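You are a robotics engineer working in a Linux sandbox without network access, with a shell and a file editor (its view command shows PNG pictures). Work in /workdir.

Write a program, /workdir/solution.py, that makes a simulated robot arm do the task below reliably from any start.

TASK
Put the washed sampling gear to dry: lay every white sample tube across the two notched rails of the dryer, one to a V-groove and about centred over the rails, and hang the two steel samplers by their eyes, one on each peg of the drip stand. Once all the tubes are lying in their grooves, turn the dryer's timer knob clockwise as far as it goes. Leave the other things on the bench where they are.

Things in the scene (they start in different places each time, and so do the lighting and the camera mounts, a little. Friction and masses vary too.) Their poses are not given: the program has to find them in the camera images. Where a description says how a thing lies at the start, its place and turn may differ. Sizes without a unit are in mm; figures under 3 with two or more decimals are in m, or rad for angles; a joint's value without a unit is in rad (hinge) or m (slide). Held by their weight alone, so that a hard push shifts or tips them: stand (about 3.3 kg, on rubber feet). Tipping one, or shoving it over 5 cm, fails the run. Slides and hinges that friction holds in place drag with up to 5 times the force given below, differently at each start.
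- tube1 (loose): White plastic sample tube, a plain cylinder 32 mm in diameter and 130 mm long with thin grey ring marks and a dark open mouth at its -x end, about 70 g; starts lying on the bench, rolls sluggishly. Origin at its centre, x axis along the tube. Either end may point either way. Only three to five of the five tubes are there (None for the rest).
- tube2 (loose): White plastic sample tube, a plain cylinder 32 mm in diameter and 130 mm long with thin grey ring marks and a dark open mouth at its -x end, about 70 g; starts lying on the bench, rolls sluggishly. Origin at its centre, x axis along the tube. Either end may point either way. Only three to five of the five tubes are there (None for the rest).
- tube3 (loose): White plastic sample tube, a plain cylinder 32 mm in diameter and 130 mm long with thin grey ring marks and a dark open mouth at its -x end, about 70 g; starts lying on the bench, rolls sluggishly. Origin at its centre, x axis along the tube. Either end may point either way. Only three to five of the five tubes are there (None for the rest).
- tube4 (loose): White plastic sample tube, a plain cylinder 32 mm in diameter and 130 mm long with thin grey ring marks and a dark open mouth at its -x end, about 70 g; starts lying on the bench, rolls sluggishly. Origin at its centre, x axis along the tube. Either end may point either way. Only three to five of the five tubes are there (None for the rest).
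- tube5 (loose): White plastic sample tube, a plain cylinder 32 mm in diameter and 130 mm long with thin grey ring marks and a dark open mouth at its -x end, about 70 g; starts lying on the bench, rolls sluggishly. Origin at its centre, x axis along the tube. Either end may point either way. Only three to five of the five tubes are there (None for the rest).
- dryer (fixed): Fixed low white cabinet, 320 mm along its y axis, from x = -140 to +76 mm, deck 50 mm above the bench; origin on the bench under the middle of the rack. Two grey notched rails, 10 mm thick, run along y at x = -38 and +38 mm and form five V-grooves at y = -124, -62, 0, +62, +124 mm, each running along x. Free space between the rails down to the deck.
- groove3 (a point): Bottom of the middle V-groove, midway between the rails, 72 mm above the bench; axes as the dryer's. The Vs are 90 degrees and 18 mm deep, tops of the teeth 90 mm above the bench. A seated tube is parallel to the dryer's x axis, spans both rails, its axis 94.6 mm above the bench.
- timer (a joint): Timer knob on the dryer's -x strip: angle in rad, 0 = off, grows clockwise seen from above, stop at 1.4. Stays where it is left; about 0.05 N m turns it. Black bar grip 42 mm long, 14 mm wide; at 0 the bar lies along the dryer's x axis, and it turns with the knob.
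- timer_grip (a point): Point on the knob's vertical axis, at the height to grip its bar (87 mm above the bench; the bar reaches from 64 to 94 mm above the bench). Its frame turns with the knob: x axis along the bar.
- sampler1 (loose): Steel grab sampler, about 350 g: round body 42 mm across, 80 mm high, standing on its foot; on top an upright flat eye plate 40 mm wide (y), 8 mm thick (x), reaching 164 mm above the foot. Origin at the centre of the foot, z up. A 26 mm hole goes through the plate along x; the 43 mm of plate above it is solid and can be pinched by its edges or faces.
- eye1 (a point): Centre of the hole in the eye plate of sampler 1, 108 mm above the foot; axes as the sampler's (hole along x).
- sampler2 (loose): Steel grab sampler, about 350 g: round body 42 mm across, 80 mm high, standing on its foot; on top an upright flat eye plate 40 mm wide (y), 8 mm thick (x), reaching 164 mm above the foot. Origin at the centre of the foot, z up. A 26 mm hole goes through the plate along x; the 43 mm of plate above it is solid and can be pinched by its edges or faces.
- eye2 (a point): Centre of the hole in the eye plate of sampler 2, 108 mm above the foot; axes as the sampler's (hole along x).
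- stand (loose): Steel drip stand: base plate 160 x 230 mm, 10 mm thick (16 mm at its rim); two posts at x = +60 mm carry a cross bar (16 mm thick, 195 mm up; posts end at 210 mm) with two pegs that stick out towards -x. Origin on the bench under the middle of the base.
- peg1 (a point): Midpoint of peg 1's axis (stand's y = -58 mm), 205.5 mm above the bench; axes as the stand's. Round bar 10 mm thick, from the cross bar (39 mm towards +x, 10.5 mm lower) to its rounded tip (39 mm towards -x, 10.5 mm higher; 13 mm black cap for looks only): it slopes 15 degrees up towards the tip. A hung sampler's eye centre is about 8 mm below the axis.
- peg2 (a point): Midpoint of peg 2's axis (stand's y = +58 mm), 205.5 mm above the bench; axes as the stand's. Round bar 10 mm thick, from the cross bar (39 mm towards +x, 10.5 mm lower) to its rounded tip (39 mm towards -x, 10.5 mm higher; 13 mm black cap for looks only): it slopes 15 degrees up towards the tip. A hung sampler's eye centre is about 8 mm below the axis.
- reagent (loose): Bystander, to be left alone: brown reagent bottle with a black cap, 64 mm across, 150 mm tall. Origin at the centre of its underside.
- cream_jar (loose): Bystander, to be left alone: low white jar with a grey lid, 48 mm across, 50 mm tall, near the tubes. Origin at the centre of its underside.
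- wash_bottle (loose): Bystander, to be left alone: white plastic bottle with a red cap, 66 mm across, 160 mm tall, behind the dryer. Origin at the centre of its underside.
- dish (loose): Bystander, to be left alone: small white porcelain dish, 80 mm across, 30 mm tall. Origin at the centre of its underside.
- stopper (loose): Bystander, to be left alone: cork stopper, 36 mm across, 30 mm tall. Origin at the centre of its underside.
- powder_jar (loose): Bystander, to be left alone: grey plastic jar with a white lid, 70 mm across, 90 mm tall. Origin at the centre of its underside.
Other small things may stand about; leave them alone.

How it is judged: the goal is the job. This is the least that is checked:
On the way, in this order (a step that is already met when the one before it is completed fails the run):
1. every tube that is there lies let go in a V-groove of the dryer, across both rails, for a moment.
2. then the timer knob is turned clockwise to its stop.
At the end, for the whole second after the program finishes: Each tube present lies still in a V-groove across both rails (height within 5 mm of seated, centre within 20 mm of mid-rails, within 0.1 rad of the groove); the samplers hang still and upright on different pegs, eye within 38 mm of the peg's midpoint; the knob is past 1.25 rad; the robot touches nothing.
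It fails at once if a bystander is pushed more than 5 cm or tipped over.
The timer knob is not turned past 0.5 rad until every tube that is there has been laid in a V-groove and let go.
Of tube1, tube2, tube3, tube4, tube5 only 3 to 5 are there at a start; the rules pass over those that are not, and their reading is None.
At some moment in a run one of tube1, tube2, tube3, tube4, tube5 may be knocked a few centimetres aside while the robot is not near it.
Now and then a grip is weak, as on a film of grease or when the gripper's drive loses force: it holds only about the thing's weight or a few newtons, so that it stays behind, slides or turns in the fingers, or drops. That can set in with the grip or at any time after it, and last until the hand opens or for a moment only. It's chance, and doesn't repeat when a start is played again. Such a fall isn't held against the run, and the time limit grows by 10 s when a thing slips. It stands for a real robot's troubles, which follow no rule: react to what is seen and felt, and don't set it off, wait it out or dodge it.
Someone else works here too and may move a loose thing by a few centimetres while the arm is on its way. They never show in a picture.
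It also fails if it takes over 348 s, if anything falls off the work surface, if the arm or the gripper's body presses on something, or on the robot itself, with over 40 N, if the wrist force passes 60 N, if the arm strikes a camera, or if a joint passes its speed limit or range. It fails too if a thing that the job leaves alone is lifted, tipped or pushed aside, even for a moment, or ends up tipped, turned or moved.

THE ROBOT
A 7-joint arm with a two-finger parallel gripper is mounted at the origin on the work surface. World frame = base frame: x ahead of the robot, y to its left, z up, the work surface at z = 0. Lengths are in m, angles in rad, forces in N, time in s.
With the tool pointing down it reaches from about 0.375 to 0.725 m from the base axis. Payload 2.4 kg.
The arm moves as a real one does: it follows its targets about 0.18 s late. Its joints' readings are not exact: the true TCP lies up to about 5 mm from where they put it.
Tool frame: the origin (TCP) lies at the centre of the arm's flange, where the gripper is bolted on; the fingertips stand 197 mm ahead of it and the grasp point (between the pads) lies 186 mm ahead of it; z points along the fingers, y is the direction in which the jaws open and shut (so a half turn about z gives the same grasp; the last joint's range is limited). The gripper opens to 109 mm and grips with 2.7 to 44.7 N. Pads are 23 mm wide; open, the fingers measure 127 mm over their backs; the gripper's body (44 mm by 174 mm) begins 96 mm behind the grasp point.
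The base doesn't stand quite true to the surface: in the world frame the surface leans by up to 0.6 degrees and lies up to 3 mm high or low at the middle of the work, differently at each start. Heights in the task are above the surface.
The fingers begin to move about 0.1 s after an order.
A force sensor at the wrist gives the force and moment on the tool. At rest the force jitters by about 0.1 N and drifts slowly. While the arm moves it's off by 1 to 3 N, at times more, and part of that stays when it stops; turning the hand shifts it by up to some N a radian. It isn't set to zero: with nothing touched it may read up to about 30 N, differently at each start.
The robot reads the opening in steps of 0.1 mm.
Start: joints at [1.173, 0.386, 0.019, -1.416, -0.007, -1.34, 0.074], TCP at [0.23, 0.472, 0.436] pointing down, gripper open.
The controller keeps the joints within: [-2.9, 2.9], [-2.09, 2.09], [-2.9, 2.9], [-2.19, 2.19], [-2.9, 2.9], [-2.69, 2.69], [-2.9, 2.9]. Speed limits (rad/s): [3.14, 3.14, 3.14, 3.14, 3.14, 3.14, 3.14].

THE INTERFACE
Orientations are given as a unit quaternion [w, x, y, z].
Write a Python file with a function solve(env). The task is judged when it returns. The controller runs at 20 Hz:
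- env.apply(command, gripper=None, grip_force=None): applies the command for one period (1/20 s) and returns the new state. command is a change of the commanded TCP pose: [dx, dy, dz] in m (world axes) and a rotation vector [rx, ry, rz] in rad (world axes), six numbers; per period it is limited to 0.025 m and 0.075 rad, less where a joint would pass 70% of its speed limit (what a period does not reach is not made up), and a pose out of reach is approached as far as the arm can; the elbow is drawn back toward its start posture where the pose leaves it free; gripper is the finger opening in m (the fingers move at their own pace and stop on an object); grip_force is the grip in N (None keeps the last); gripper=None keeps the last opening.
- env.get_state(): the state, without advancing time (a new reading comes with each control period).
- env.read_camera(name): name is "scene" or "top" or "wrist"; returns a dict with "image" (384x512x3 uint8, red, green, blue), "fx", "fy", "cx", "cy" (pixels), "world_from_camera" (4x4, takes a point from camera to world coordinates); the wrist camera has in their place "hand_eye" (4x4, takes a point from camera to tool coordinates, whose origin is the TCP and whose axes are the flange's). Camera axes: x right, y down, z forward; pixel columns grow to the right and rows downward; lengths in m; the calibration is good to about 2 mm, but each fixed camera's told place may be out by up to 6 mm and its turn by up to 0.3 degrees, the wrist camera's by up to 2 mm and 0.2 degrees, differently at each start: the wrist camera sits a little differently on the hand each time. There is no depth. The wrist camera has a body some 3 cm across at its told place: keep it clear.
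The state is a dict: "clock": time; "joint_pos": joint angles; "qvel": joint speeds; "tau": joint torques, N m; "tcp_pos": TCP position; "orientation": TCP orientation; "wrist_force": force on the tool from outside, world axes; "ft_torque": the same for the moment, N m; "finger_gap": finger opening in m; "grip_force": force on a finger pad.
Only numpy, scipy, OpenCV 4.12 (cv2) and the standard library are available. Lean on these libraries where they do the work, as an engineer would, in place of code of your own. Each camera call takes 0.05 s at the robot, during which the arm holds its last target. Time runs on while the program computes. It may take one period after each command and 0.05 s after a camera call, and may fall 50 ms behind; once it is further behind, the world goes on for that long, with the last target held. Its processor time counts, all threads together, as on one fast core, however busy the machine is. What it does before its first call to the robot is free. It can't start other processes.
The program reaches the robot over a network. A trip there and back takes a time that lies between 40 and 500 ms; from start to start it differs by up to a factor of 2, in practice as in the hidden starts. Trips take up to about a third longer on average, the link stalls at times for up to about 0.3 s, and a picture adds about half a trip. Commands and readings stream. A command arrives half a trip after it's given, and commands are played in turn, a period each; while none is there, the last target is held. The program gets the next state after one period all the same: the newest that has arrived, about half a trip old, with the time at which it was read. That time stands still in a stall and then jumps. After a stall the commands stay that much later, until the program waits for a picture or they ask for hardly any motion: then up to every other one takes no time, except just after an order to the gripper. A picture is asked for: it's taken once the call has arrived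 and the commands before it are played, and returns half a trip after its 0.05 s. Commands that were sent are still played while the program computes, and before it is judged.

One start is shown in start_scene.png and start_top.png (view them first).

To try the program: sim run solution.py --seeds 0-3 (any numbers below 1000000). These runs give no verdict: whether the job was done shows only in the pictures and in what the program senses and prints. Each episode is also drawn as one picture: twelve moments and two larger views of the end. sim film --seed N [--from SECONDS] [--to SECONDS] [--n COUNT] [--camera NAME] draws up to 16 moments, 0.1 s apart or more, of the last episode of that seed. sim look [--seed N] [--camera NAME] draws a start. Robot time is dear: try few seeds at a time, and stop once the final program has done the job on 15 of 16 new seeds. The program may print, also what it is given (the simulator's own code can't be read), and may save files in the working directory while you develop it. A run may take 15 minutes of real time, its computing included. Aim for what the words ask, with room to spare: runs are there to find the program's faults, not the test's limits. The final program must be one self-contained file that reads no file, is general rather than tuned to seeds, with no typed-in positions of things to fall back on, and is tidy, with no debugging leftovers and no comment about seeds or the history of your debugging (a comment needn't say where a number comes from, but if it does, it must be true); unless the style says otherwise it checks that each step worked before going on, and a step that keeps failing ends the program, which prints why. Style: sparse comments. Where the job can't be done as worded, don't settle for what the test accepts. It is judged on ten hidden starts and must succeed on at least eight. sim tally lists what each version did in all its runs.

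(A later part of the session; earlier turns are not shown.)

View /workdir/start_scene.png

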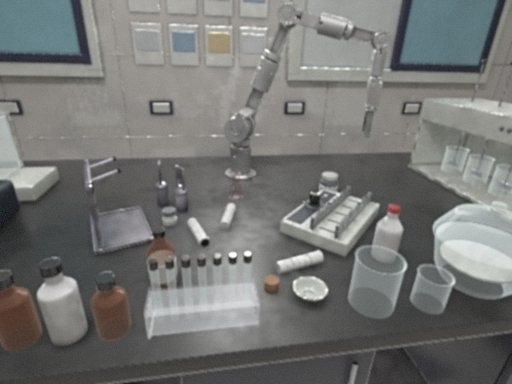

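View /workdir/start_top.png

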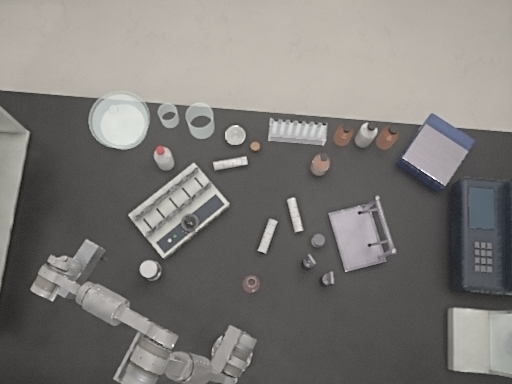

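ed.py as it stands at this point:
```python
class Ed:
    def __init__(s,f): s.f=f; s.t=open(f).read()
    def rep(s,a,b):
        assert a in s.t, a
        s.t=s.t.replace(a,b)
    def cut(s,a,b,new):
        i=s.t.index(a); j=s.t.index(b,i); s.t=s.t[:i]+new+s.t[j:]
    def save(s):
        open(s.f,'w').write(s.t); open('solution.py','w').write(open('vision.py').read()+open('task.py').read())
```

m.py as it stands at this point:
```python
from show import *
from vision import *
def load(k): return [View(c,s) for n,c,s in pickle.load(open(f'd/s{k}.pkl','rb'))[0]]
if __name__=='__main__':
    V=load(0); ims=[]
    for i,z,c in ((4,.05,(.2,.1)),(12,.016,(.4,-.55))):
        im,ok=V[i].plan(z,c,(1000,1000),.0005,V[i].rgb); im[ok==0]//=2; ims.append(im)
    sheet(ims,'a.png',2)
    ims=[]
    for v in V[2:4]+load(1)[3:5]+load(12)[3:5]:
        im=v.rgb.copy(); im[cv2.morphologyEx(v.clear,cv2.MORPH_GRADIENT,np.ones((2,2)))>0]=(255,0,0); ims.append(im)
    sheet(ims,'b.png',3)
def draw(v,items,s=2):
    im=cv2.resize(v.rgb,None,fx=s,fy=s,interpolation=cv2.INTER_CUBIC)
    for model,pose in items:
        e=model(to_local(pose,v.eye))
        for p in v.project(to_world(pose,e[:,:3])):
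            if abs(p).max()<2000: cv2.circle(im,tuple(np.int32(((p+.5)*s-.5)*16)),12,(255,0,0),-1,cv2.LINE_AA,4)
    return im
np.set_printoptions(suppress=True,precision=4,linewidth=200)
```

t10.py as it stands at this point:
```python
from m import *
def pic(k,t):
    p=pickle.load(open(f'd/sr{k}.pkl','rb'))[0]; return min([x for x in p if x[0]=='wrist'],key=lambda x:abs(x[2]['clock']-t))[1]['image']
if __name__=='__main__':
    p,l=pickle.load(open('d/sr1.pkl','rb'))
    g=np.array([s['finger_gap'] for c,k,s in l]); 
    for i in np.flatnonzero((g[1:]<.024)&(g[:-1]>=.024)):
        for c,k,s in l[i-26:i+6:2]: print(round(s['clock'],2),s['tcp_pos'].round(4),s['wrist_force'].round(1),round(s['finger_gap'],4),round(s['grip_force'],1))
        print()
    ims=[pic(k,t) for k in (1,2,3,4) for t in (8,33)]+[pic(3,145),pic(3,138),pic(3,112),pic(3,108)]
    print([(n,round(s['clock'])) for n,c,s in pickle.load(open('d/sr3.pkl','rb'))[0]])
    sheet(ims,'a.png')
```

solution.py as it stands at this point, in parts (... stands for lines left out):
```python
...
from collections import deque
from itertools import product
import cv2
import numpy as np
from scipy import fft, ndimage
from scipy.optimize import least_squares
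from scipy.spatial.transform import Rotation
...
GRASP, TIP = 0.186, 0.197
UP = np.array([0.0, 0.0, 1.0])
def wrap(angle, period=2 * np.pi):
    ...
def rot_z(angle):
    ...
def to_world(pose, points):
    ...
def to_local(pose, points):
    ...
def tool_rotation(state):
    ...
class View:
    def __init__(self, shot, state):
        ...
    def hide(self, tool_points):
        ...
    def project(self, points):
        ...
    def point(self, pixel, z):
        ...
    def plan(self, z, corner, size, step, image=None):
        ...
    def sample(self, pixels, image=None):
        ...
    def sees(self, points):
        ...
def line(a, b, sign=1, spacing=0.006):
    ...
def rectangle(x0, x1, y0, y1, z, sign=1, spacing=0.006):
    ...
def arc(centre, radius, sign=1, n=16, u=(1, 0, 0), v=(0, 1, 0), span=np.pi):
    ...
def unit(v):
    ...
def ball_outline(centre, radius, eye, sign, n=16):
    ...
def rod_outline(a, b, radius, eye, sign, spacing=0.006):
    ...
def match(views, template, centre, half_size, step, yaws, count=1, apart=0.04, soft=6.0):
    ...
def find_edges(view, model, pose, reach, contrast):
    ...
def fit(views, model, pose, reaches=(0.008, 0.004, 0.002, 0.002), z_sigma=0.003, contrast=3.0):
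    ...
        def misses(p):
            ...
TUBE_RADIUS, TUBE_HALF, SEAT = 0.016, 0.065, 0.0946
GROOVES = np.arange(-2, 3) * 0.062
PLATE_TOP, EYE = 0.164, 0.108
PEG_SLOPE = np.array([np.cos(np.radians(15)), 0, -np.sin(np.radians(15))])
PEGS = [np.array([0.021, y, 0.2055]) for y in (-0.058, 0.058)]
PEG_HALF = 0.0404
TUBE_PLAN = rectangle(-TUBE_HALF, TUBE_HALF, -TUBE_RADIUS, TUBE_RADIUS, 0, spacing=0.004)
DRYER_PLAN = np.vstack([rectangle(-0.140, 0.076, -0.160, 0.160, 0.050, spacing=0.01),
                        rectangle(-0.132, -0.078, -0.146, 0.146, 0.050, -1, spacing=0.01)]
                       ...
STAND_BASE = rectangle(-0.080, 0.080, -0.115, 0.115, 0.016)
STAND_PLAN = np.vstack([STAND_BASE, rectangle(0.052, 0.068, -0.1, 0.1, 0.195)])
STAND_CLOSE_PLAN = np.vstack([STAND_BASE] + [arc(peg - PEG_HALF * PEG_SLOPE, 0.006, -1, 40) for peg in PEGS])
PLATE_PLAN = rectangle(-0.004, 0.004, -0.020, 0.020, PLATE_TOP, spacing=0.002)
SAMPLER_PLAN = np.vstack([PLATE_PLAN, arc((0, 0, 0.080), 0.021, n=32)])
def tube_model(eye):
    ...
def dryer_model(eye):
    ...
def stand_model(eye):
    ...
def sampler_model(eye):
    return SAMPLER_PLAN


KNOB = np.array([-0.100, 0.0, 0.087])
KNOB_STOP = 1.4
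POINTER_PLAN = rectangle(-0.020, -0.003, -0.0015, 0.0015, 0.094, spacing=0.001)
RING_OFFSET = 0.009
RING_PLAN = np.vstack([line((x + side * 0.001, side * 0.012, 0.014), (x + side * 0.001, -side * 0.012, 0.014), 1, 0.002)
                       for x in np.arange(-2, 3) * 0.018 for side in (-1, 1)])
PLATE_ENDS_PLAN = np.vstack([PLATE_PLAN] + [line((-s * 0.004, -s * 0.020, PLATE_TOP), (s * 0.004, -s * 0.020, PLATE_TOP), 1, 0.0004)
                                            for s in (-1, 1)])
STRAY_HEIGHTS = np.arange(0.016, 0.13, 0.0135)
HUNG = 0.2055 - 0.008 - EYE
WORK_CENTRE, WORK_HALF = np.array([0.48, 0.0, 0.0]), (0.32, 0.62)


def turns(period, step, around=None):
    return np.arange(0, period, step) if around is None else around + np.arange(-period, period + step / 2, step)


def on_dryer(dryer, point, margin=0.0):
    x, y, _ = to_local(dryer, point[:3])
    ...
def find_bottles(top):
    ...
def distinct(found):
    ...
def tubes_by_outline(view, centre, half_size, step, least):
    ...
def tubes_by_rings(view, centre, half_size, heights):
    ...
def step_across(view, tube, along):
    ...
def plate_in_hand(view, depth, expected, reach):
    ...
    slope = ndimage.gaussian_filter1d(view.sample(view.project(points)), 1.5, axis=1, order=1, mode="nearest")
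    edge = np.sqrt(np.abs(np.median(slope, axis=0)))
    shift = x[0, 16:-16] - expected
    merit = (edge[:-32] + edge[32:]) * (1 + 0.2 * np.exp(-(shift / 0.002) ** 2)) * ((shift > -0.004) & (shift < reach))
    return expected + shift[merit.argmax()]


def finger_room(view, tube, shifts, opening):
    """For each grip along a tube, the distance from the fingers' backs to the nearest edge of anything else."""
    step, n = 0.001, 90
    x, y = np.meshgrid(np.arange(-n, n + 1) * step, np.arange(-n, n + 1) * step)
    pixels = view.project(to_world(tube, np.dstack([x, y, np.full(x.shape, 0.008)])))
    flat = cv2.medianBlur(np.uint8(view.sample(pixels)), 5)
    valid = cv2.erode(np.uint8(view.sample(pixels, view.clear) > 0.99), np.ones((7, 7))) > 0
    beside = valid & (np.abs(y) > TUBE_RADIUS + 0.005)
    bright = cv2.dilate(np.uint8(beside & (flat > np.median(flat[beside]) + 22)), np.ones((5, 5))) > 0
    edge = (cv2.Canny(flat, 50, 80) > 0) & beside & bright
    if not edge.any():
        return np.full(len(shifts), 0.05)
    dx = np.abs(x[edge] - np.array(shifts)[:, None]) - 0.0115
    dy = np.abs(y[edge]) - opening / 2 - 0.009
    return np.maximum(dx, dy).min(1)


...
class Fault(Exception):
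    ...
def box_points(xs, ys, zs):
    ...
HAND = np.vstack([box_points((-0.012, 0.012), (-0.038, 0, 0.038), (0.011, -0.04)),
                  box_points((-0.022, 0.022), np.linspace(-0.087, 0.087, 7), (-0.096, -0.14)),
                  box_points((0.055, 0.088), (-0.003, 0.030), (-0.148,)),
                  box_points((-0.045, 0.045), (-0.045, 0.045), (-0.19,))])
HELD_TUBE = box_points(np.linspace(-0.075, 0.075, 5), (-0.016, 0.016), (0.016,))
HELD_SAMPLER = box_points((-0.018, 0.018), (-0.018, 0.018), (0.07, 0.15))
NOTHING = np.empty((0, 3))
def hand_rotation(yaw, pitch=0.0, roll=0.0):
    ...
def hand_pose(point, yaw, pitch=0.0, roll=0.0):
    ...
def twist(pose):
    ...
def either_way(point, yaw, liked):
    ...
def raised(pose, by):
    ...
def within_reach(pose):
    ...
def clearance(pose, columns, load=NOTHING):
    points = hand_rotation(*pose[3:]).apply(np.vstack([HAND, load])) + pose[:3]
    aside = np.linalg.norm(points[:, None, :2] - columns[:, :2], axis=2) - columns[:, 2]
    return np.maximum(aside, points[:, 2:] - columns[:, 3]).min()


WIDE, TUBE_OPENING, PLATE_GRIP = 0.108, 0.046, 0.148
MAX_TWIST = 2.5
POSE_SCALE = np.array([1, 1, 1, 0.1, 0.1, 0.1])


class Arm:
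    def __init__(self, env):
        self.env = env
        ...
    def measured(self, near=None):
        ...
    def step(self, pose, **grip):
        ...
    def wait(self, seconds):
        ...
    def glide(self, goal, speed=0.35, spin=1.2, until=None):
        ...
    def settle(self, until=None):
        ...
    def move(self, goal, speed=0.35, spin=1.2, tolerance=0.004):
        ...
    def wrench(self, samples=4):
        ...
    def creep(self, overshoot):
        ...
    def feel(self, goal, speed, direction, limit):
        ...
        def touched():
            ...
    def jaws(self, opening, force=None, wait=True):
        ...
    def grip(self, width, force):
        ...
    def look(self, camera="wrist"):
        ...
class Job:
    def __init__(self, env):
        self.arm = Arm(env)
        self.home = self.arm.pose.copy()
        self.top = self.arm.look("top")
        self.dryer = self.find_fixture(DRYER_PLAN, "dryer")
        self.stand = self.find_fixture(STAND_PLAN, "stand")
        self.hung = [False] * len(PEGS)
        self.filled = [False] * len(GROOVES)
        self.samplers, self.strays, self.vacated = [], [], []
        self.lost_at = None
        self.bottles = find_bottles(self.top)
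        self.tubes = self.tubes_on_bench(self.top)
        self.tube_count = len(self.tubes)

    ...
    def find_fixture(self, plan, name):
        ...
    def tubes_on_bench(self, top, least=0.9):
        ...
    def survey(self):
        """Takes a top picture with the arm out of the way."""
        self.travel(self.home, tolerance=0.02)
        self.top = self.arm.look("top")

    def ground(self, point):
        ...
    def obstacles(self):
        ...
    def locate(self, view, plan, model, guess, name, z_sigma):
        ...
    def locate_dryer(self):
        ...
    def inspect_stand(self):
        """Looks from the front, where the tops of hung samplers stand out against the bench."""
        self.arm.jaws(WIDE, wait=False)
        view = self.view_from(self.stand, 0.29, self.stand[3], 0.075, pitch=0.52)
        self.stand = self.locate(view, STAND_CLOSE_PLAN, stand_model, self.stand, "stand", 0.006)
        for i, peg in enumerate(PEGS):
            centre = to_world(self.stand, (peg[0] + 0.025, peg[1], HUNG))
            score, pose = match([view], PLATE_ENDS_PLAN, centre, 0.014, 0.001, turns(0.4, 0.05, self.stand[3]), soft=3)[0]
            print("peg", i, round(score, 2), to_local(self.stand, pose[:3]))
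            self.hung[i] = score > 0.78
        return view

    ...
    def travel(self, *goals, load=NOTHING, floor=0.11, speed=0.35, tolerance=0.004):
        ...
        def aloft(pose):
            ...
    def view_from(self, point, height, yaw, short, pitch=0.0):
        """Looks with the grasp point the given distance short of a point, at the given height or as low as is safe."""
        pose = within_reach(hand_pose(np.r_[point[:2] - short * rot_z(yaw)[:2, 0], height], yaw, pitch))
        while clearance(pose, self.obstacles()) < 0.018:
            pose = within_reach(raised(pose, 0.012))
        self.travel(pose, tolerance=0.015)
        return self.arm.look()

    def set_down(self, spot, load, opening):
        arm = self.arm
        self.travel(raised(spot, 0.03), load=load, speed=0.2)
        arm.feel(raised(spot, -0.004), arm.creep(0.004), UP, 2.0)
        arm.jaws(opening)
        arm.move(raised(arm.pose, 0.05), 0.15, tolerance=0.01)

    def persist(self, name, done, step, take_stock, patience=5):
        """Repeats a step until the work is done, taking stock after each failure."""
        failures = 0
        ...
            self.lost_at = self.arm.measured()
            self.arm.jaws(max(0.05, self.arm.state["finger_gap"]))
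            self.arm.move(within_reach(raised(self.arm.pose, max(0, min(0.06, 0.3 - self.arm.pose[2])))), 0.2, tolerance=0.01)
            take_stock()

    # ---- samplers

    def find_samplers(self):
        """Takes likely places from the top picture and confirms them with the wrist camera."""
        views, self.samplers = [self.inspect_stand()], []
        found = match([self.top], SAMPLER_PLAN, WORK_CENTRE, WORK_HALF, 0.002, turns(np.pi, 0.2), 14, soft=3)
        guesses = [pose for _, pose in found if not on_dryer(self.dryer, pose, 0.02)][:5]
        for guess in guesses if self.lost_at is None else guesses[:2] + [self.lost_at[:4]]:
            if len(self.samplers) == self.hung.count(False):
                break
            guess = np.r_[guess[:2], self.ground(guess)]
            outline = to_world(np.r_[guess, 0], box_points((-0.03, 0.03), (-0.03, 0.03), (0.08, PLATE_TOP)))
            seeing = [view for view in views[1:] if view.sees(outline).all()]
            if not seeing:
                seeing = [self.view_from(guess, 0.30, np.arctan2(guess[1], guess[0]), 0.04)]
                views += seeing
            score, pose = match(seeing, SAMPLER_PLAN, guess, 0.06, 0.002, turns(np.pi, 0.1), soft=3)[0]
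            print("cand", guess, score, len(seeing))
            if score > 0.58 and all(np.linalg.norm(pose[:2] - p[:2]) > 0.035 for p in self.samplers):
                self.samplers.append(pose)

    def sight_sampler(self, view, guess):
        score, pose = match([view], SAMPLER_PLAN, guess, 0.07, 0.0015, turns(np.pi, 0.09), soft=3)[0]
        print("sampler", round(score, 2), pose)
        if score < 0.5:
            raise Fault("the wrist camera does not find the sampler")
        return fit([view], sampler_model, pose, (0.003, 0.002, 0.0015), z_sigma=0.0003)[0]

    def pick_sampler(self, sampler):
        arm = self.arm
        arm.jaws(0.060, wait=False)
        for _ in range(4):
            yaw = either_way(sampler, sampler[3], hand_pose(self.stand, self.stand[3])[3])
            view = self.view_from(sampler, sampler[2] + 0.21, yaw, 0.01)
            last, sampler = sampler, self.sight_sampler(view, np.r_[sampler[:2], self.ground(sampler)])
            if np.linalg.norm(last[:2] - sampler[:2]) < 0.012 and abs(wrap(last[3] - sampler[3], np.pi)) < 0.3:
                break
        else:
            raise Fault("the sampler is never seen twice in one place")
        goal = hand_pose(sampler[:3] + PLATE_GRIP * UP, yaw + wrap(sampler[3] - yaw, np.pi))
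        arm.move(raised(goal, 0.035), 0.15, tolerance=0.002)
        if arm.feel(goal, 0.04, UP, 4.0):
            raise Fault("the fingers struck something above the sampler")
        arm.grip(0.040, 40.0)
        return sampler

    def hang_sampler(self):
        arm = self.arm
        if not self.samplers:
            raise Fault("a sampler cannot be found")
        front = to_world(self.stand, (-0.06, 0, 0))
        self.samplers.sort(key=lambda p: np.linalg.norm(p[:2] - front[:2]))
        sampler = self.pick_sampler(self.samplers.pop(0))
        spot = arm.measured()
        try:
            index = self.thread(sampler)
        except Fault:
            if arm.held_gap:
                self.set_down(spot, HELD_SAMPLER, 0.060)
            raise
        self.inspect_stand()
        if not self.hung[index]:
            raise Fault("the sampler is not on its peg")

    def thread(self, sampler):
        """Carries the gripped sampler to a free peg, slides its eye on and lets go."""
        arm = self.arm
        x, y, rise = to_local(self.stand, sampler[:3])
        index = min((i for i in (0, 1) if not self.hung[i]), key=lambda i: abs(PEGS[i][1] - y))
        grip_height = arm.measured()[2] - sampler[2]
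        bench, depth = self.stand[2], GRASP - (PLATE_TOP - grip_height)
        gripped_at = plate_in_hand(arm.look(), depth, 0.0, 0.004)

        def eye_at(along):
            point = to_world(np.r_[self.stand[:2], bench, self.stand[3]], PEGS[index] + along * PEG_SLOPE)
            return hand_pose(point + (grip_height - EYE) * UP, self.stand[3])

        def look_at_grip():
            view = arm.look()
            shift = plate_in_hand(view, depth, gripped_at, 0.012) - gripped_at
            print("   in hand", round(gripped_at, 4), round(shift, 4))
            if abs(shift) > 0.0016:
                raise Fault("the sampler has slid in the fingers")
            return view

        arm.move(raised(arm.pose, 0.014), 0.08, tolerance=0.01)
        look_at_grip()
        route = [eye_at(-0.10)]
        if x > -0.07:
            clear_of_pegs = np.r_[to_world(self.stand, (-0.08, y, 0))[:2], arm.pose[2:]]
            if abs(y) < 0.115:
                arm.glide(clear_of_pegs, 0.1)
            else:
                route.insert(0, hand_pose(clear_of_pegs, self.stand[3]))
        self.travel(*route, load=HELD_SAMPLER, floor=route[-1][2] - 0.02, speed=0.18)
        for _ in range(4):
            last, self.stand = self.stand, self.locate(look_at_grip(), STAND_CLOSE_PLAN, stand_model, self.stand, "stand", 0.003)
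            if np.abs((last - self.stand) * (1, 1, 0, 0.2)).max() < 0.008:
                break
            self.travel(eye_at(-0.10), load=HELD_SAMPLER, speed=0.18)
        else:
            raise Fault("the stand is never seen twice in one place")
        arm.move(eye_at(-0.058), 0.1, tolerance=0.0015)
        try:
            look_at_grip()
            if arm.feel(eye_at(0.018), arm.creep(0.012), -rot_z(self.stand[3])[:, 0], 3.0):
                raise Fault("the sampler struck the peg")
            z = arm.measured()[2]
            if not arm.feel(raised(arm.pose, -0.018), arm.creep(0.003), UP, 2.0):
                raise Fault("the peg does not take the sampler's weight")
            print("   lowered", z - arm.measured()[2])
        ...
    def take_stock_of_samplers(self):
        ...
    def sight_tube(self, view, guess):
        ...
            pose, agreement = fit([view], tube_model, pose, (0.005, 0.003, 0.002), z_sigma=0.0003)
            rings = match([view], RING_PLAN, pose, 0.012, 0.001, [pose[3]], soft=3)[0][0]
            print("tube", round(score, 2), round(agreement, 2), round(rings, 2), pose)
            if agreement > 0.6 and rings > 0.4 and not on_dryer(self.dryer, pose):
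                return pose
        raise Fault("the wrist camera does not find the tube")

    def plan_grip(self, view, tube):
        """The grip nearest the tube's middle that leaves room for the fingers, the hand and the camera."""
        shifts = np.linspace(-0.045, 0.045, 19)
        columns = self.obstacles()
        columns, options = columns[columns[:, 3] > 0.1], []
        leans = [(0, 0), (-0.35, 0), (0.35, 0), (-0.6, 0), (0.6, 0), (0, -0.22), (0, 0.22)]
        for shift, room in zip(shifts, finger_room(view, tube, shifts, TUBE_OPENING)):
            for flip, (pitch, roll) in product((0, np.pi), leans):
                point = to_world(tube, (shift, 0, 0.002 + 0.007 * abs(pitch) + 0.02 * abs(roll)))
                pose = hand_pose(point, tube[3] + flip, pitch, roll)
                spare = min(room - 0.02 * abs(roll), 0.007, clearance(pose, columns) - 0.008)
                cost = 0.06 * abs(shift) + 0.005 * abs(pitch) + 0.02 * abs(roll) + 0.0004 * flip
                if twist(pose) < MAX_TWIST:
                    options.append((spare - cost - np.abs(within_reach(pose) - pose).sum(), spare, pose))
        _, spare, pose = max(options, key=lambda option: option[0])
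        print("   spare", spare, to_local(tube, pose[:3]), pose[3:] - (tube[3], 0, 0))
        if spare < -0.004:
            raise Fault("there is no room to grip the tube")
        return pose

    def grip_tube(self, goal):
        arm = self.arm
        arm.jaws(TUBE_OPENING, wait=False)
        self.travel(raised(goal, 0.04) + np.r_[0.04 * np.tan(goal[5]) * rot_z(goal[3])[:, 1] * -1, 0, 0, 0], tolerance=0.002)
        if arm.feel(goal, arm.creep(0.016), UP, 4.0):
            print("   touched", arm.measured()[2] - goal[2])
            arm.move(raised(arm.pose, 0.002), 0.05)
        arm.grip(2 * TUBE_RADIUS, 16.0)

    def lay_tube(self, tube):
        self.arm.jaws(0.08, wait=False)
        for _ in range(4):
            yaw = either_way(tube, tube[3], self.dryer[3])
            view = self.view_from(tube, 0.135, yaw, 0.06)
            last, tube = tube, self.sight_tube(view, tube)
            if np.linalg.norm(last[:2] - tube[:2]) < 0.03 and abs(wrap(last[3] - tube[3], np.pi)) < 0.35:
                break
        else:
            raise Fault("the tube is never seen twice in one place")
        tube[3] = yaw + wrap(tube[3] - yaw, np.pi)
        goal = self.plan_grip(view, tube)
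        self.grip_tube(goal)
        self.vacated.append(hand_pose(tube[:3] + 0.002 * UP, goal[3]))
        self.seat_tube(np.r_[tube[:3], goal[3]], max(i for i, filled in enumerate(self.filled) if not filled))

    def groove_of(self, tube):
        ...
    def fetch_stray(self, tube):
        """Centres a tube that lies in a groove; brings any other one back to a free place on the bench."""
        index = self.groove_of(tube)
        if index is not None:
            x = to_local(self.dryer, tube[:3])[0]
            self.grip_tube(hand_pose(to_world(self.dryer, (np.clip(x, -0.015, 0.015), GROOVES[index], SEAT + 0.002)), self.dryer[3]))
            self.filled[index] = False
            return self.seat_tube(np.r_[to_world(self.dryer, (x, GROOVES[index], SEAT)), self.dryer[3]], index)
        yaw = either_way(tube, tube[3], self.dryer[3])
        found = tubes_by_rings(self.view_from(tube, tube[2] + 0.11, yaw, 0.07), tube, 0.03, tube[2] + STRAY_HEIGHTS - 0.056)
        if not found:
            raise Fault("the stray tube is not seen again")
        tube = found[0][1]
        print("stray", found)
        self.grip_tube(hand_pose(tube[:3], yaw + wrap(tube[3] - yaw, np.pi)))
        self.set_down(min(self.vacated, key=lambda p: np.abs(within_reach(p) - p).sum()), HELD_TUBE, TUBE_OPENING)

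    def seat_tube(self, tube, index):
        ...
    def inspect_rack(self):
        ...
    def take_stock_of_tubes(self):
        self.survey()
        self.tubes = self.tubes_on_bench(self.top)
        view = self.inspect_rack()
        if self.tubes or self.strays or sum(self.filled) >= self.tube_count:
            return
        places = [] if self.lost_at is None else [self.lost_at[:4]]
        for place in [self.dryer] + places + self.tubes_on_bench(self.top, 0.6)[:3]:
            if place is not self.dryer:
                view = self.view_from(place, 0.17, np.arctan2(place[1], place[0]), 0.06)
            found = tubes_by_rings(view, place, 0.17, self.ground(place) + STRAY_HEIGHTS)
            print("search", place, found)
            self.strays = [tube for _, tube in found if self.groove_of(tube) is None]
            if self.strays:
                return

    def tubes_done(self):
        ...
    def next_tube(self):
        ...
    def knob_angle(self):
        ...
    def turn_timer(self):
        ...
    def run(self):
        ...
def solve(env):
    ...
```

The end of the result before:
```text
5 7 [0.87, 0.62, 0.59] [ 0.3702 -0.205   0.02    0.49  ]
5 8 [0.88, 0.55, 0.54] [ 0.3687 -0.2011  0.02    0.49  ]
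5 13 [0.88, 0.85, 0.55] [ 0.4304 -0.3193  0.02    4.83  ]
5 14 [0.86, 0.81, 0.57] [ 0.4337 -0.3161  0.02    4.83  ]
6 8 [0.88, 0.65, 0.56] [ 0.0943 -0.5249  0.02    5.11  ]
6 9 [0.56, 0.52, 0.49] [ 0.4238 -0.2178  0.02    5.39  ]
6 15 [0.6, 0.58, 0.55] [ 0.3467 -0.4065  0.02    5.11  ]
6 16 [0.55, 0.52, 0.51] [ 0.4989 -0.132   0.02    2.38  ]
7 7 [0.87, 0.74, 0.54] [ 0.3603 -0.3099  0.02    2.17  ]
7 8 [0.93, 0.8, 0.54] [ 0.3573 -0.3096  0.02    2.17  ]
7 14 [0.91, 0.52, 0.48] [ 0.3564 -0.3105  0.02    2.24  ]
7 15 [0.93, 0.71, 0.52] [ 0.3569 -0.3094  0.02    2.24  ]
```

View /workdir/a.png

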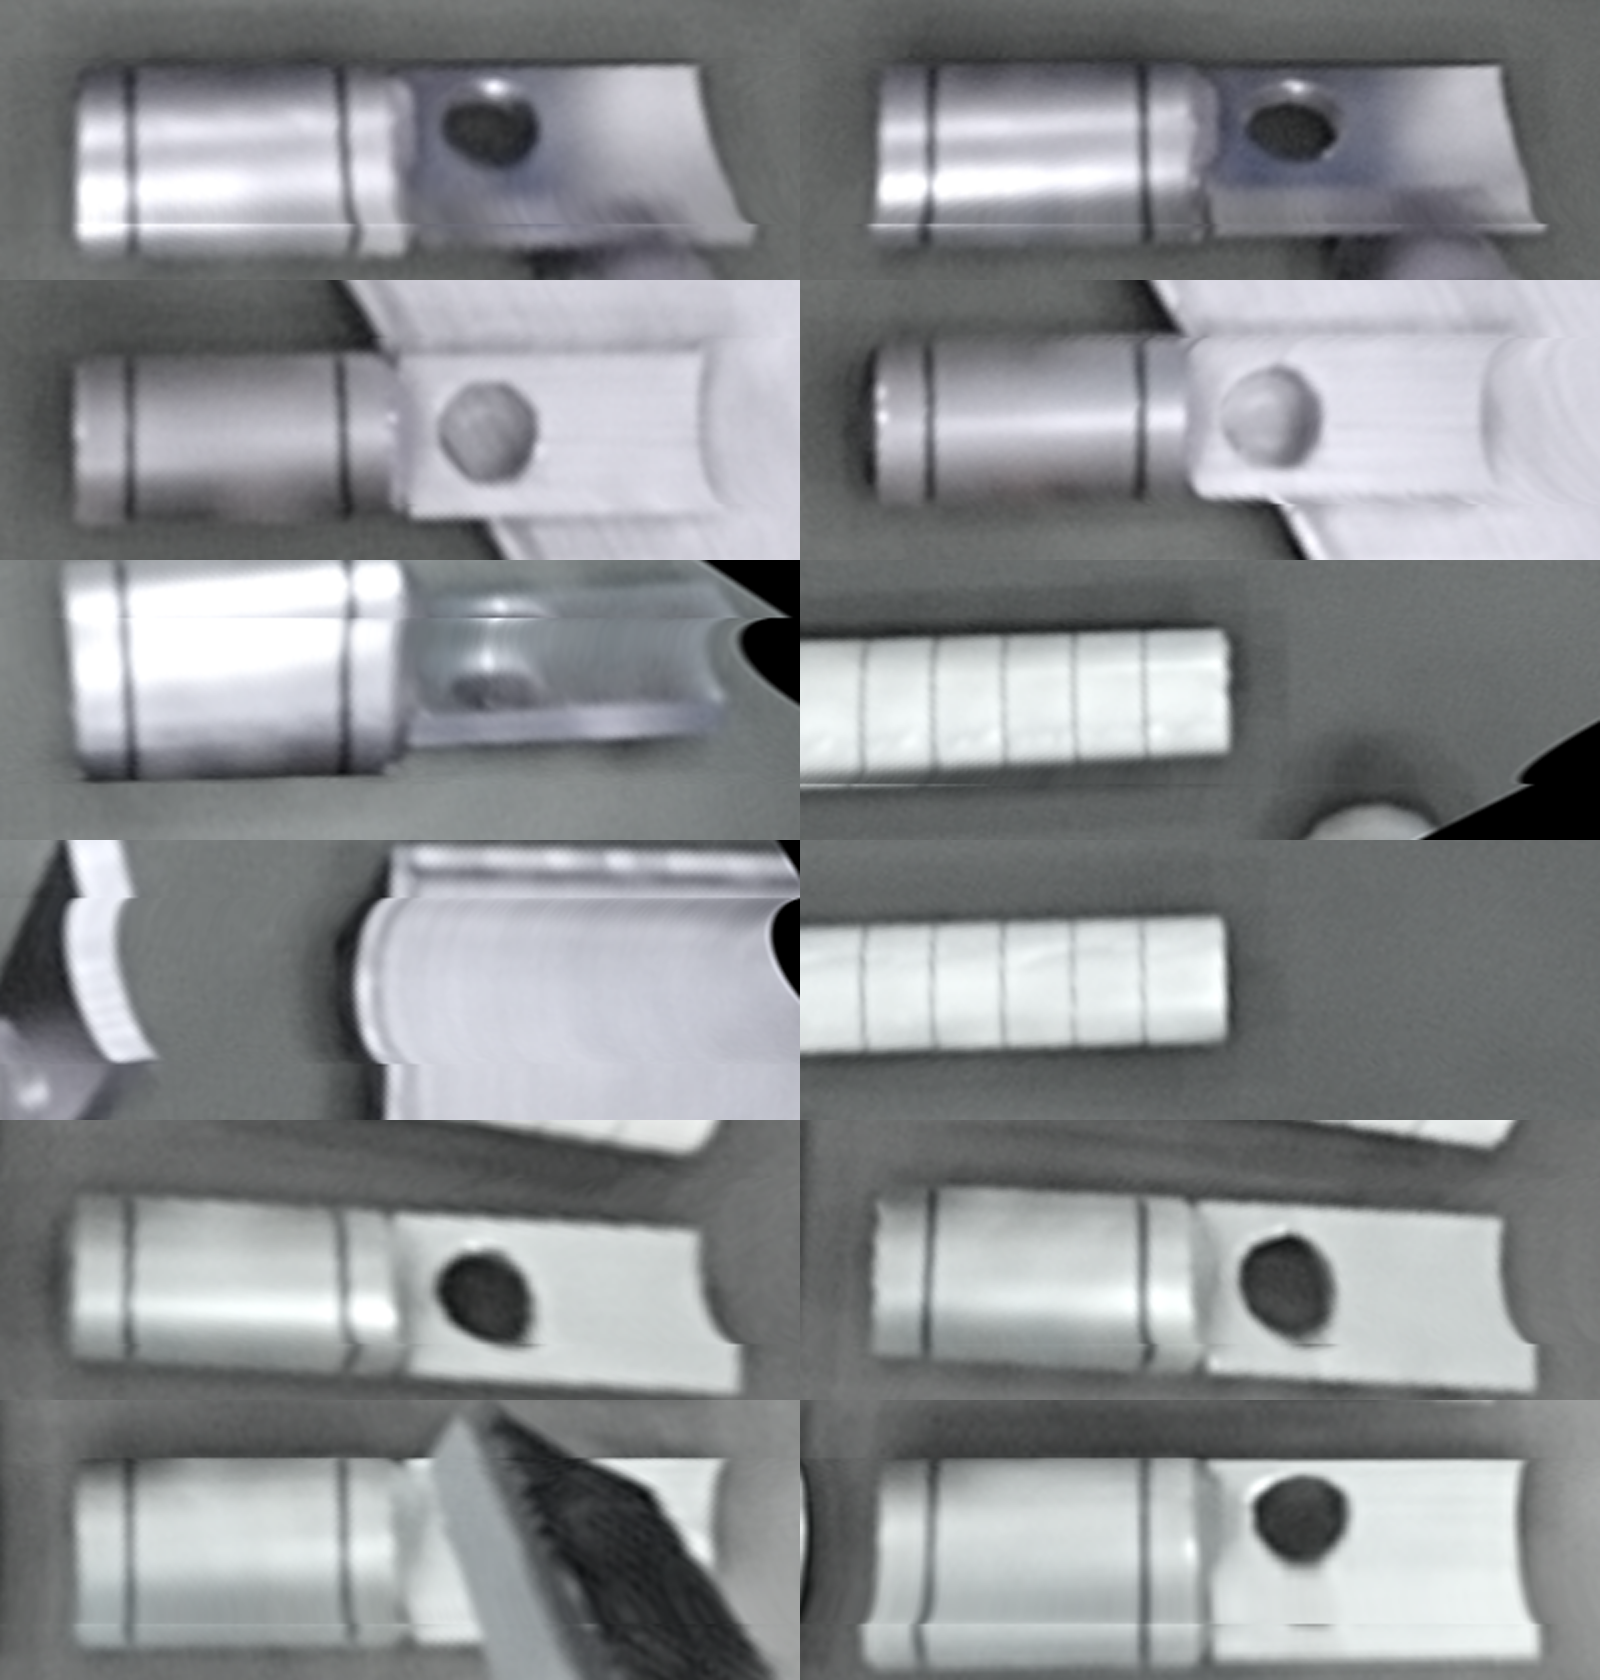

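```bash
cd /workdir; python3 - <<'E'
from ed import Ed
e=Ed('task.py')
e.cut("RING_PLAN =","PLATE_ENDS_PLAN",'''RING_PLAN = np.vstack([band(x, 0.002, 0.024, 0.014) for x in np.arange(-2, 3) * 0.018])
# A fallen sampler, from the middle of its body with x towards the eye: two dark rings and the foot, then hole and plate.
BODY_RADIUS, BODY_HALF = 0.021, 0.040
FALLEN_BODY_PLAN = np.vstack([band(-0.027, 0.0026, 0.030, 0.018), band(0.027, 0.0026, 0.030, 0.018),
                              line((-BODY_HALF, 0.015, 0.018), (-BODY_HALF, -0.015, 0.018), 1, 0.002)])
FALLEN_PLAN = np.vstack([FALLEN_BODY_PLAN, arc((EYE - BODY_HALF, 0, 0.006), 0.012, -1, 24),
                         line((PLATE_TOP - BODY_HALF, -0.008, 0.006), (PLATE_TOP - BODY_HALF, 0.008, 0.006), 1, 0.0008)])
''')
e.rep("def turns(",'''def fallen_model(eye):
    return np.vstack([FALLEN_BODY_PLAN, rod_outline((-BODY_HALF, 0, 0), (BODY_HALF, 0, 0), BODY_RADIUS, eye, 1, 0.003)])


def turns(''')
e.rep("def finger_room(view, tube, shifts, opening):","""def fallen_sampler(view, centre, half_size):
    score, pose = match([view], FALLEN_BODY_PLAN, centre, half_size, 0.0013, turns(2 * np.pi, 0.07), soft=4)[0]
    print("fallen", score, pose)
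    if score < 0.7:
        return None
    ways = [match([view], FALLEN_PLAN, pose, 0.006, 0.001, turns(0.08, 0.02, pose[3] + half), soft=4)[0] for half in (0, np.pi)]
    print("  ways", ways)
    return fit([view], fallen_model, max(ways, key=lambda way: way[0])[1], (0.004, 0.003, 0.002), 0.0003)[0]


def bench_plan(top):
    \"\"\"The top picture laid on the bench, with the world x and y of its cells.\"\"\"
    step, corner, size = 0.004, (-0.1, -0.85), (250, 250)
    x, y = np.meshgrid(*(c + step * np.arange(n) for c, n in zip(corner, size)))
    return cv2.GaussianBlur(top.plan(0.02, corner, size, step)[0], (0, 0), 1), np.dstack([x, y])


def new_things(first, top, tubes):
    \"\"\"Places within reach that look different in two top pictures, tubes apart, the most changed first.\"\"\"
    (before, _), (after, cells) = bench_plan(first), bench_plan(top)
    changed = np.abs(after - before - np.median(after - before)) > 14
    radius = np.linalg.norm(cells, axis=2)
    changed &= (radius > 0.23) & (radius < 0.85)
    for tube in tubes:
        changed &= (np.abs((cells - tube[:2]) @ rot_z(tube[3])[:2, :2]) > (0.075, 0.026)).any(2)
    density, places = cv2.blur(np.float32(changed), (21, 21)), []
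    while len(places) < 4 and density.max() > 0.08:
        column, row = cv2.minMaxLoc(density)[3]
        places.append(np.r_[cells[row, column], 0])
        cv2.circle(density, (column, row), 28, 0, -1)
    return places


def finger_room(view, rod, radius, shifts, opening):""")
e.rep('"""For each grip along a tube,','"""For each grip along a lying rod,')
e.rep("to_world(tube, np.dstack([x, y, np.full(x.shape, 0.008)]))","to_world(rod, np.dstack([x, y, np.full(x.shape, 0.008)]))")
e.rep("(np.abs(y) > TUBE_RADIUS + 0.005)","(np.abs(y) > radius + 0.005)")
e.rep("self.top = self.arm.look(\"top\")\n        self.dryer","self.top = self.first_top = self.arm.look(\"top\")\n        self.dryer")
e.rep("self.samplers, self.strays, self.vacated = [], [], []","self.samplers, self.fallen, self.strays, self.vacated = [], [], [], []")
e.rep("self.tubes = self.tubes_on_bench(self.top)\n        self.tube_count","self.tubes = self.first_tubes = self.tubes_on_bench(self.top)\n        self.tube_count")
e.rep("(peg[0] + 0.025, peg[1], HUNG)","(peg[0] + 0.029, peg[1], HUNG)"); e.rep("centre, 0.014, 0.001, turns(0.4","centre, 0.010, 0.001, turns(0.4")
e.cut("    def find_samplers(","    def hang_sampler",'''    def find_samplers(self):
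        """Takes likely places from the top picture and looks there with the wrist camera."""
        self.samplers, self.fallen = [], []
        self.inspect_stand()
        found = match([self.top], SAMPLER_PLAN, WORK_CENTRE, WORK_HALF, 0.002, turns(np.pi, 0.2), 14, soft=3)
        found = [(score, pose) for score, pose in found if not on_dryer(self.dryer, pose, 0.02)][:4]
        places = [pose for score, pose in found if score > 0.76]
        if self.top is not self.first_top:
            places += new_things(self.first_top, self.top, self.first_tubes + self.tubes_on_bench(self.top))
        print("places", [round(s, 2) for s, p in found], [p[:2] for p in places])
        for place in places + [pose for score, pose in found if score <= 0.76]:
            if len(self.samplers) + len(self.fallen) >= self.hung.count(False):
                break
            if any(np.linalg.norm(place[:2] - p[:2]) < 0.035 for p in self.samplers + self.fallen):
                continue
            place = np.r_[place[:2], self.ground(place)]
            bearing = np.arctan2(place[1], place[0])
            views = [self.view_from(place + side * rot_z(bearing)[:, 1], 0.27, bearing, 0.04) for side in (0.04, -0.04)]
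            for score, pose in match(views, SAMPLER_PLAN, place, 0.13, 0.002, turns(np.pi, 0.1), 2, soft=3):
                print("cand", place, score, pose)
                if score > 0.62 and all(np.linalg.norm(pose[:2] - p[:2]) > 0.035 for p in self.samplers):
                    self.samplers.append(pose)
            if len(self.samplers) < self.hung.count(False) and self.top is not self.first_top:
                pose = fallen_sampler(views[1], place + BODY_RADIUS * UP, 0.14)
                if pose is not None and all(np.linalg.norm(pose[:2] - p[:2]) > 0.035 for p in self.fallen):
                    self.fallen.append(pose)

    def sight_sampler(self, views, guess):
        centre = np.r_[guess[:2], self.ground(guess)]
        for score, pose in match(views, SAMPLER_PLAN, centre, 0.07, 0.0015, turns(np.pi, 0.09), 2, soft=3):
            print("sampler", round(score, 2), pose)
            if score > 0.58 and all(np.linalg.norm(pose[:2] - p[:2]) > 0.03 for p in self.samplers):
                return fit(views, sampler_model, pose, (0.003, 0.002, 0.0015), z_sigma=0.0003)[0]

    def pick_sampler(self, sampler):
        arm = self.arm
        arm.jaws(0.085, wait=False)
        for _ in range(3):
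            yaw = either_way(sampler, sampler[3], hand_pose(self.stand, self.stand[3])[3])
            views = [self.view_from(sampler[:3] + side * rot_z(yaw)[:, 1], sampler[2] + 0.225, yaw, short)
                     for side, short in ((0.055, 0.04), (0, 0.01))]
            pose = self.sight_sampler(views, sampler)
            if pose is not None:
                break
        else:
            raise Fault("the wrist camera does not find the sampler")
        arm.jaws(0.060, wait=False)
        goal = hand_pose(pose[:3] + PLATE_GRIP * UP, either_way(pose, pose[3], yaw))
        self.travel(raised(goal, 0.036), speed=0.25, tolerance=0.002)
        if arm.feel(goal, arm.creep(0.016), UP, 4.0):
            raise Fault("the fingers struck something above the sampler")
        arm.grip(0.040, 40.0)
        return pose

    def open_place(self):
        """The emptiest spot on a circle round the robot, where the hand has room to lean either way."""
        flat, cells = bench_plan(self.top)
        free = cv2.distanceTransform(255 - cv2.Canny(np.uint8(flat), 40, 70), cv2.DIST_L2, 3) * 0.004
        columns = self.obstacles()

        def room(point):
            cell = np.linalg.norm(cells - point[:2], axis=2).argmin()
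            yaw = np.arctan2(point[1], point[0]) + np.pi / 2
            hand = min(clearance(hand_pose(point, yaw + half, lean), columns) for half in (0, np.pi) for lean in (-LEAN, 0, LEAN))
            return min(free.flat[cell] - 0.09, hand, 0.06)

        return max((r * rot_z(bearing)[:, 0] for bearing in np.arange(-0.2, -1.45, -0.1) for r in (0.42, 0.5)), key=room)

    def stand_up(self, sampler):
        """Lays a fallen sampler in an open place, grips it at a slant there and swings it upright."""
        arm, opening = self.arm, 0.064
        arm.jaws(WIDE, wait=False)
        yaw = either_way(sampler, sampler[3], np.arctan2(sampler[1], sampler[0]))
        view = self.view_from(sampler, 0.15, yaw, 0.06)
        sampler = fallen_sampler(view, np.r_[sampler[:2], self.ground(sampler) + BODY_RADIUS], 0.07)
        if sampler is None:
            raise Fault("the wrist camera does not find the fallen sampler")
        rod = np.r_[to_world(sampler, (0.008, 0, 0)), yaw + wrap(sampler[3] - yaw, np.pi)]
        goal = self.plan_grip(view, rod, BODY_RADIUS, np.linspace(-0.018, 0.018, 7), opening)
        self.grip_rod(goal, BODY_RADIUS, opening, 40.0)
        along, _, above = to_local(sampler, arm.measured()[:3])
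        towards_eye = np.sign(np.cos(goal[3] - sampler[3]))
        place = self.open_place()
        place[2] = bench = self.ground(place)
        yaw = either_way(place, np.arctan2(place[1], place[0]) + np.pi / 2, goal[3])
        spot = hand_pose(place + (BODY_RADIUS + above) * UP, yaw, goal[4])
        print("open place", spot, towards_eye)
        self.lower(spot, HELD_FALLEN)
        arm.jaws(0.047)
        spot = np.r_[spot[:2], arm.pose[2] + 0.002 - above, yaw, -towards_eye * LEAN, 0]
        arm.move(raised(spot, 0.001), 0.15, tolerance=0.003)
        arm.grip(2 * BODY_RADIUS, 40.0)
        upright = np.r_[spot[:2], bench + BODY_HALF + along, yaw, towards_eye * LEAN, 0]
        arm.glide(raised(spot, 0.06), 0.12)
        arm.move(np.r_[arm.pose[:4], upright[4:]], 0.2)
        arm.move(raised(upright, 0.010), 0.06)
        touched = arm.feel(raised(upright, -0.012), arm.creep(0.003), UP, 2.0)
        print("stood", touched, arm.measured() - upright)
        arm.jaws(0.08)
        arm.glide(arm.pose - np.r_[0.08 * hand_rotation(*upright[3:]).apply(UP), 0, 0, 0], 0.12)
        arm.move(raised(arm.pose, 0.13), 0.25, tolerance=0.01)
        self.samplers.append(np.r_[place, np.arctan2(place[1], place[0])])

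''')
e.rep('''        if not self.samplers:
            raise Fault("a sampler cannot be found")
''','''        if not self.samplers and not self.fallen:
            raise Fault("a sampler cannot be found")
        if not self.samplers:
            self.stand_up(self.fallen.pop())
''')
e.rep('''    def set_down(self, spot, load, opening):
        arm = self.arm
        self.travel(raised(spot, 0.03), load=load, speed=0.2)
        arm.feel(raised(spot, -0.004), arm.creep(0.004), UP, 2.0)
''','''    def lower(self, spot, load):
        self.travel(raised(spot, 0.022), load=load, speed=0.2)
        self.arm.feel(raised(spot, -0.002), self.arm.creep(0.005), UP, 2.0)

    def set_down(self, spot, load, opening):
        arm = self.arm
        self.lower(spot, load)
''')
e.rep("NOTHING =","HELD_FALLEN = box_points(np.linspace(-0.13, 0.13, 9), (-0.021, 0.021), (0.021,))\nNOTHING =")
e.rep("MAX_TWIST = 2.5","LEAN = np.pi / 4\nMAX_TWIST = 2.5")
e.rep('''    def plan_grip(self, view, tube):
        """The grip nearest the tube's middle that leaves room for the fingers, the hand and the camera."""
        shifts = np.linspace(-0.045, 0.045, 19)
''','''    def plan_grip(self, view, rod, radius, shifts, opening):
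        """The grip nearest a lying rod's middle that leaves room for the fingers, the hand and the camera."""
''')
e.rep("finger_room(view, tube, shifts, TUBE_OPENING)","finger_room(view, rod, radius, shifts, opening)")
e.rep("to_world(tube, (shift, 0, 0.002 +","to_world(rod, (shift, 0, 0.002 +"); e.rep("hand_pose(point, tube[3] + flip","hand_pose(point, rod[3] + flip")
e.rep("to_local(tube, pose[:3]), pose[3:] - (tube[3], 0, 0))","to_local(rod, pose[:3]), pose[3:] - (rod[3], 0, 0))")
e.rep("there is no room to grip the tube","there is no room for a grip")
e.cut("    def grip_tube(","    def lay_tube",'''    def grip_rod(self, goal, radius=TUBE_RADIUS, opening=TUBE_OPENING, force=16.0):
        arm = self.arm
        arm.jaws(opening, wait=False)
        back = -(radius + 0.024) * hand_rotation(goal[3], 0, goal[5]).apply(UP)
        self.travel(goal + np.r_[back, 0, 0, 0], tolerance=0.002)
        if arm.feel(goal, arm.creep(0.016), UP, 4.0):
            print("   touched", arm.measured()[2] - goal[2])
            arm.move(raised(arm.pose, 0.002), 0.05)
        arm.grip(2 * radius, force)

''')
e.rep("self.grip_tube(","self.grip_rod(")
e.rep("self.plan_grip(view, tube)","self.plan_grip(view, tube, TUBE_RADIUS, np.linspace(-0.045, 0.045, 19), TUBE_OPENING)")
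e.save()
e=Ed('vision.py')
e.rep("def arc(",'''def band(x, width, length, z):
    """A thin dark stripe along y."""
    return np.vstack([line((x + side * width / 2, side * length / 2, z), (x + side * width / 2, -side * length / 2, z), 1, 0.002)
                      for side in (-1, 1)])


def arc(''')
e.save()
E
grep -n "STRAY_HEIGHTS =" solution.py
cat > t12.py <<'E'
from m import *
from solution import *
for k in (5,6,7):
    p=pickle.load(open(f'd/sr{k}.pkl','rb'))[0]; V=[View(*x[1:]) for x in p]
    j=Job.__new__(Job); j.top=V[0]; j.dryer=j.find_fixture(DRYER_PLAN,''); j.stand=j.find_fixture(STAND_PLAN,''); t0=j.tubes_on_bench(V[0])
    j.bottles=find_bottles(V[0]); j.samplers=[]; j.hung=[0,0]; j.filled=[0]*5
    for i in [i for i,x in enumerate(p) if x[0]=='top'][1:]:
        j.top=V[i]
        print(k,new_things(V[0],V[i],t0+j.tubes_on_bench(V[i])),j.open_place())
        for v in V[i-2:i]: print('=>',fallen_sampler(v,v.point((256,150),.02),.25))
E
python3 t12.py | grep -v bench
```

```text
285:STRAY_HEIGHTS = np.arange(0.016, 0.13, 0.0135)
5 [array([ 0.356, -0.194,  0.   ]), array([ 0.356, -0.31 ,  0.   ]), array([ 0.496, -0.198,  0.   ])] [ 0.1123 -0.4047  0.    ]
fallen 0.8408552408218384 [ 0.3585 -0.2063  0.02    0.49  ]
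  ways [(0.869641125202179, array([ 0.3585, -0.2063,  0.02  ,  0.49  ])), (0.5554070472717285, array([ 0.3585, -0.2063,  0.02  ,  3.6316]))]
=> [ 0.3584 -0.2054  0.02    0.492 ]
fallen 0.8361027240753174 [ 0.3583 -0.205   0.02    0.49  ]
  ways [(0.8157409429550171, array([ 0.3573, -0.203 ,  0.02  ,  0.51  ])), (0.5491259098052979, array([ 0.3593, -0.207 ,  0.02  ,  3.6316]))]
=> [ 0.357  -0.2023  0.02    0.4714]
5 [array([ 0.416, -0.342,  0.   ]), array([ 0.356, -0.198,  0.   ]), array([ 0.44 , -0.122,  0.   ]), array([ 0.496, -0.23 ,  0.   ])] [ 0.1123 -0.4047  0.    ]
fallen 0.8813616633415222 [ 0.4356 -0.3076  0.02    4.76  ]
  ways [(0.5451495051383972, array([ 0.4336, -0.3076,  0.02  ,  4.82  ])), (0.5624020099639893, array([ 0.4326, -0.3076,  0.02  ,  7.9816]))]
=> [ 0.4335 -0.3079  0.02    7.9557]
fallen 0.8183397054672241 [ 0.4298 -0.3057  0.02    4.83  ]
  ways [(0.5130838751792908, array([ 0.4338, -0.3047,  0.02  ,  4.85  ])), (0.4313710033893585, array([ 0.4318, -0.3047,  0.02  ,  7.9916]))]
=> [ 0.4326 -0.3052  0.02    4.8198]
6 [array([-0.096, -0.59 ,  0.   ]), array([ 0.344, -0.266,  0.   ]), array([-0.032, -0.682,  0.   ]), array([ 0.396, -0.366,  0.   ])] [ 0.1905 -0.3743  0.    ]
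fallen 0.861099123954773 [ 0.0878 -0.5158  0.02    5.04  ]
  ways [(0.6743413805961609, array([ 0.0878, -0.5158,  0.02  ,  5.06  ])), (0.5598602294921875, array([ 0.0878, -0.5158,  0.02  ,  8.2016]))]
=> [ 0.0852 -0.5165  0.02    5.0238]
fallen 0.5660105347633362 [ 0.416 -0.21   0.02   5.46 ]
=> None
6 [array([-0.1 , -0.59,  0.  ]), array([-0.036, -0.682,  0.   ]), array([ 0.344, -0.266,  0.   ]), array([ 0.396, -0.366,  0.   ])] [ 0.1905 -0.3743  0.    ]
fallen 0.577555775642395 [ 0.3428 -0.3961  0.02    5.11  ]
=> None
fallen 0.5601968169212341 [ 0.5067 -0.1398  0.02    2.38  ]
=> None
7 [array([ 0.356, -0.326,  0.   ]), array([ 0.292, -0.234,  0.   ])] [ 0.1522 -0.3915  0.    ]
fallen 0.8635450601577759 [ 0.3629 -0.3216  0.02    2.17  ]
  ways [(0.924865186214447, array([ 0.3619, -0.3226,  0.02  ,  2.21  ])), (0.5797597765922546, array([ 0.3619, -0.3226,  0.02  ,  5.2916]))]
=> [ 0.3621 -0.3224  0.02    2.2273]
fallen 0.9233729839324951 [ 0.3638 -0.3187  0.02    2.17  ]
  ways [(0.9494727253913879, array([ 0.3598, -0.3217,  0.02  ,  2.23  ])), (0.639448344707489, array([ 0.3608, -0.3207,  0.02  ,  5.3516]))]
=> [ 0.36   -0.3214  0.02    2.2256]
7 [array([ 0.356, -0.326,  0.   ]), array([ 0.292, -0.234,  0.   ]), array([ 0.588, -0.126,  0.   ]), array([ 0.456, -0.17 ,  0.   ])] [ 0.1522 -0.3915  0.    ]
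fallen 0.909006655216217 [ 0.3642 -0.3183  0.02    2.24  ]
  ways [(0.7526620626449585, array([ 0.3632, -0.3193,  0.02  ,  2.22  ])), (0.49170491099357605, array([ 0.3642, -0.3183,  0.02  ,  5.4016]))]
=> [ 0.361  -0.3208  0.02    2.2297]
fallen 0.9329351186752319 [ 0.3647 -0.3172  0.02    2.24  ]
  ways [(0.9641573429107666, array([ 0.3617, -0.3192,  0.02  ,  2.24  ])), (0.6125481128692627, array([ 0.3647, -0.3172,  0.02  ,  5.4416]))]
=> [ 0.3592 -0.3215  0.02    2.2166]
```

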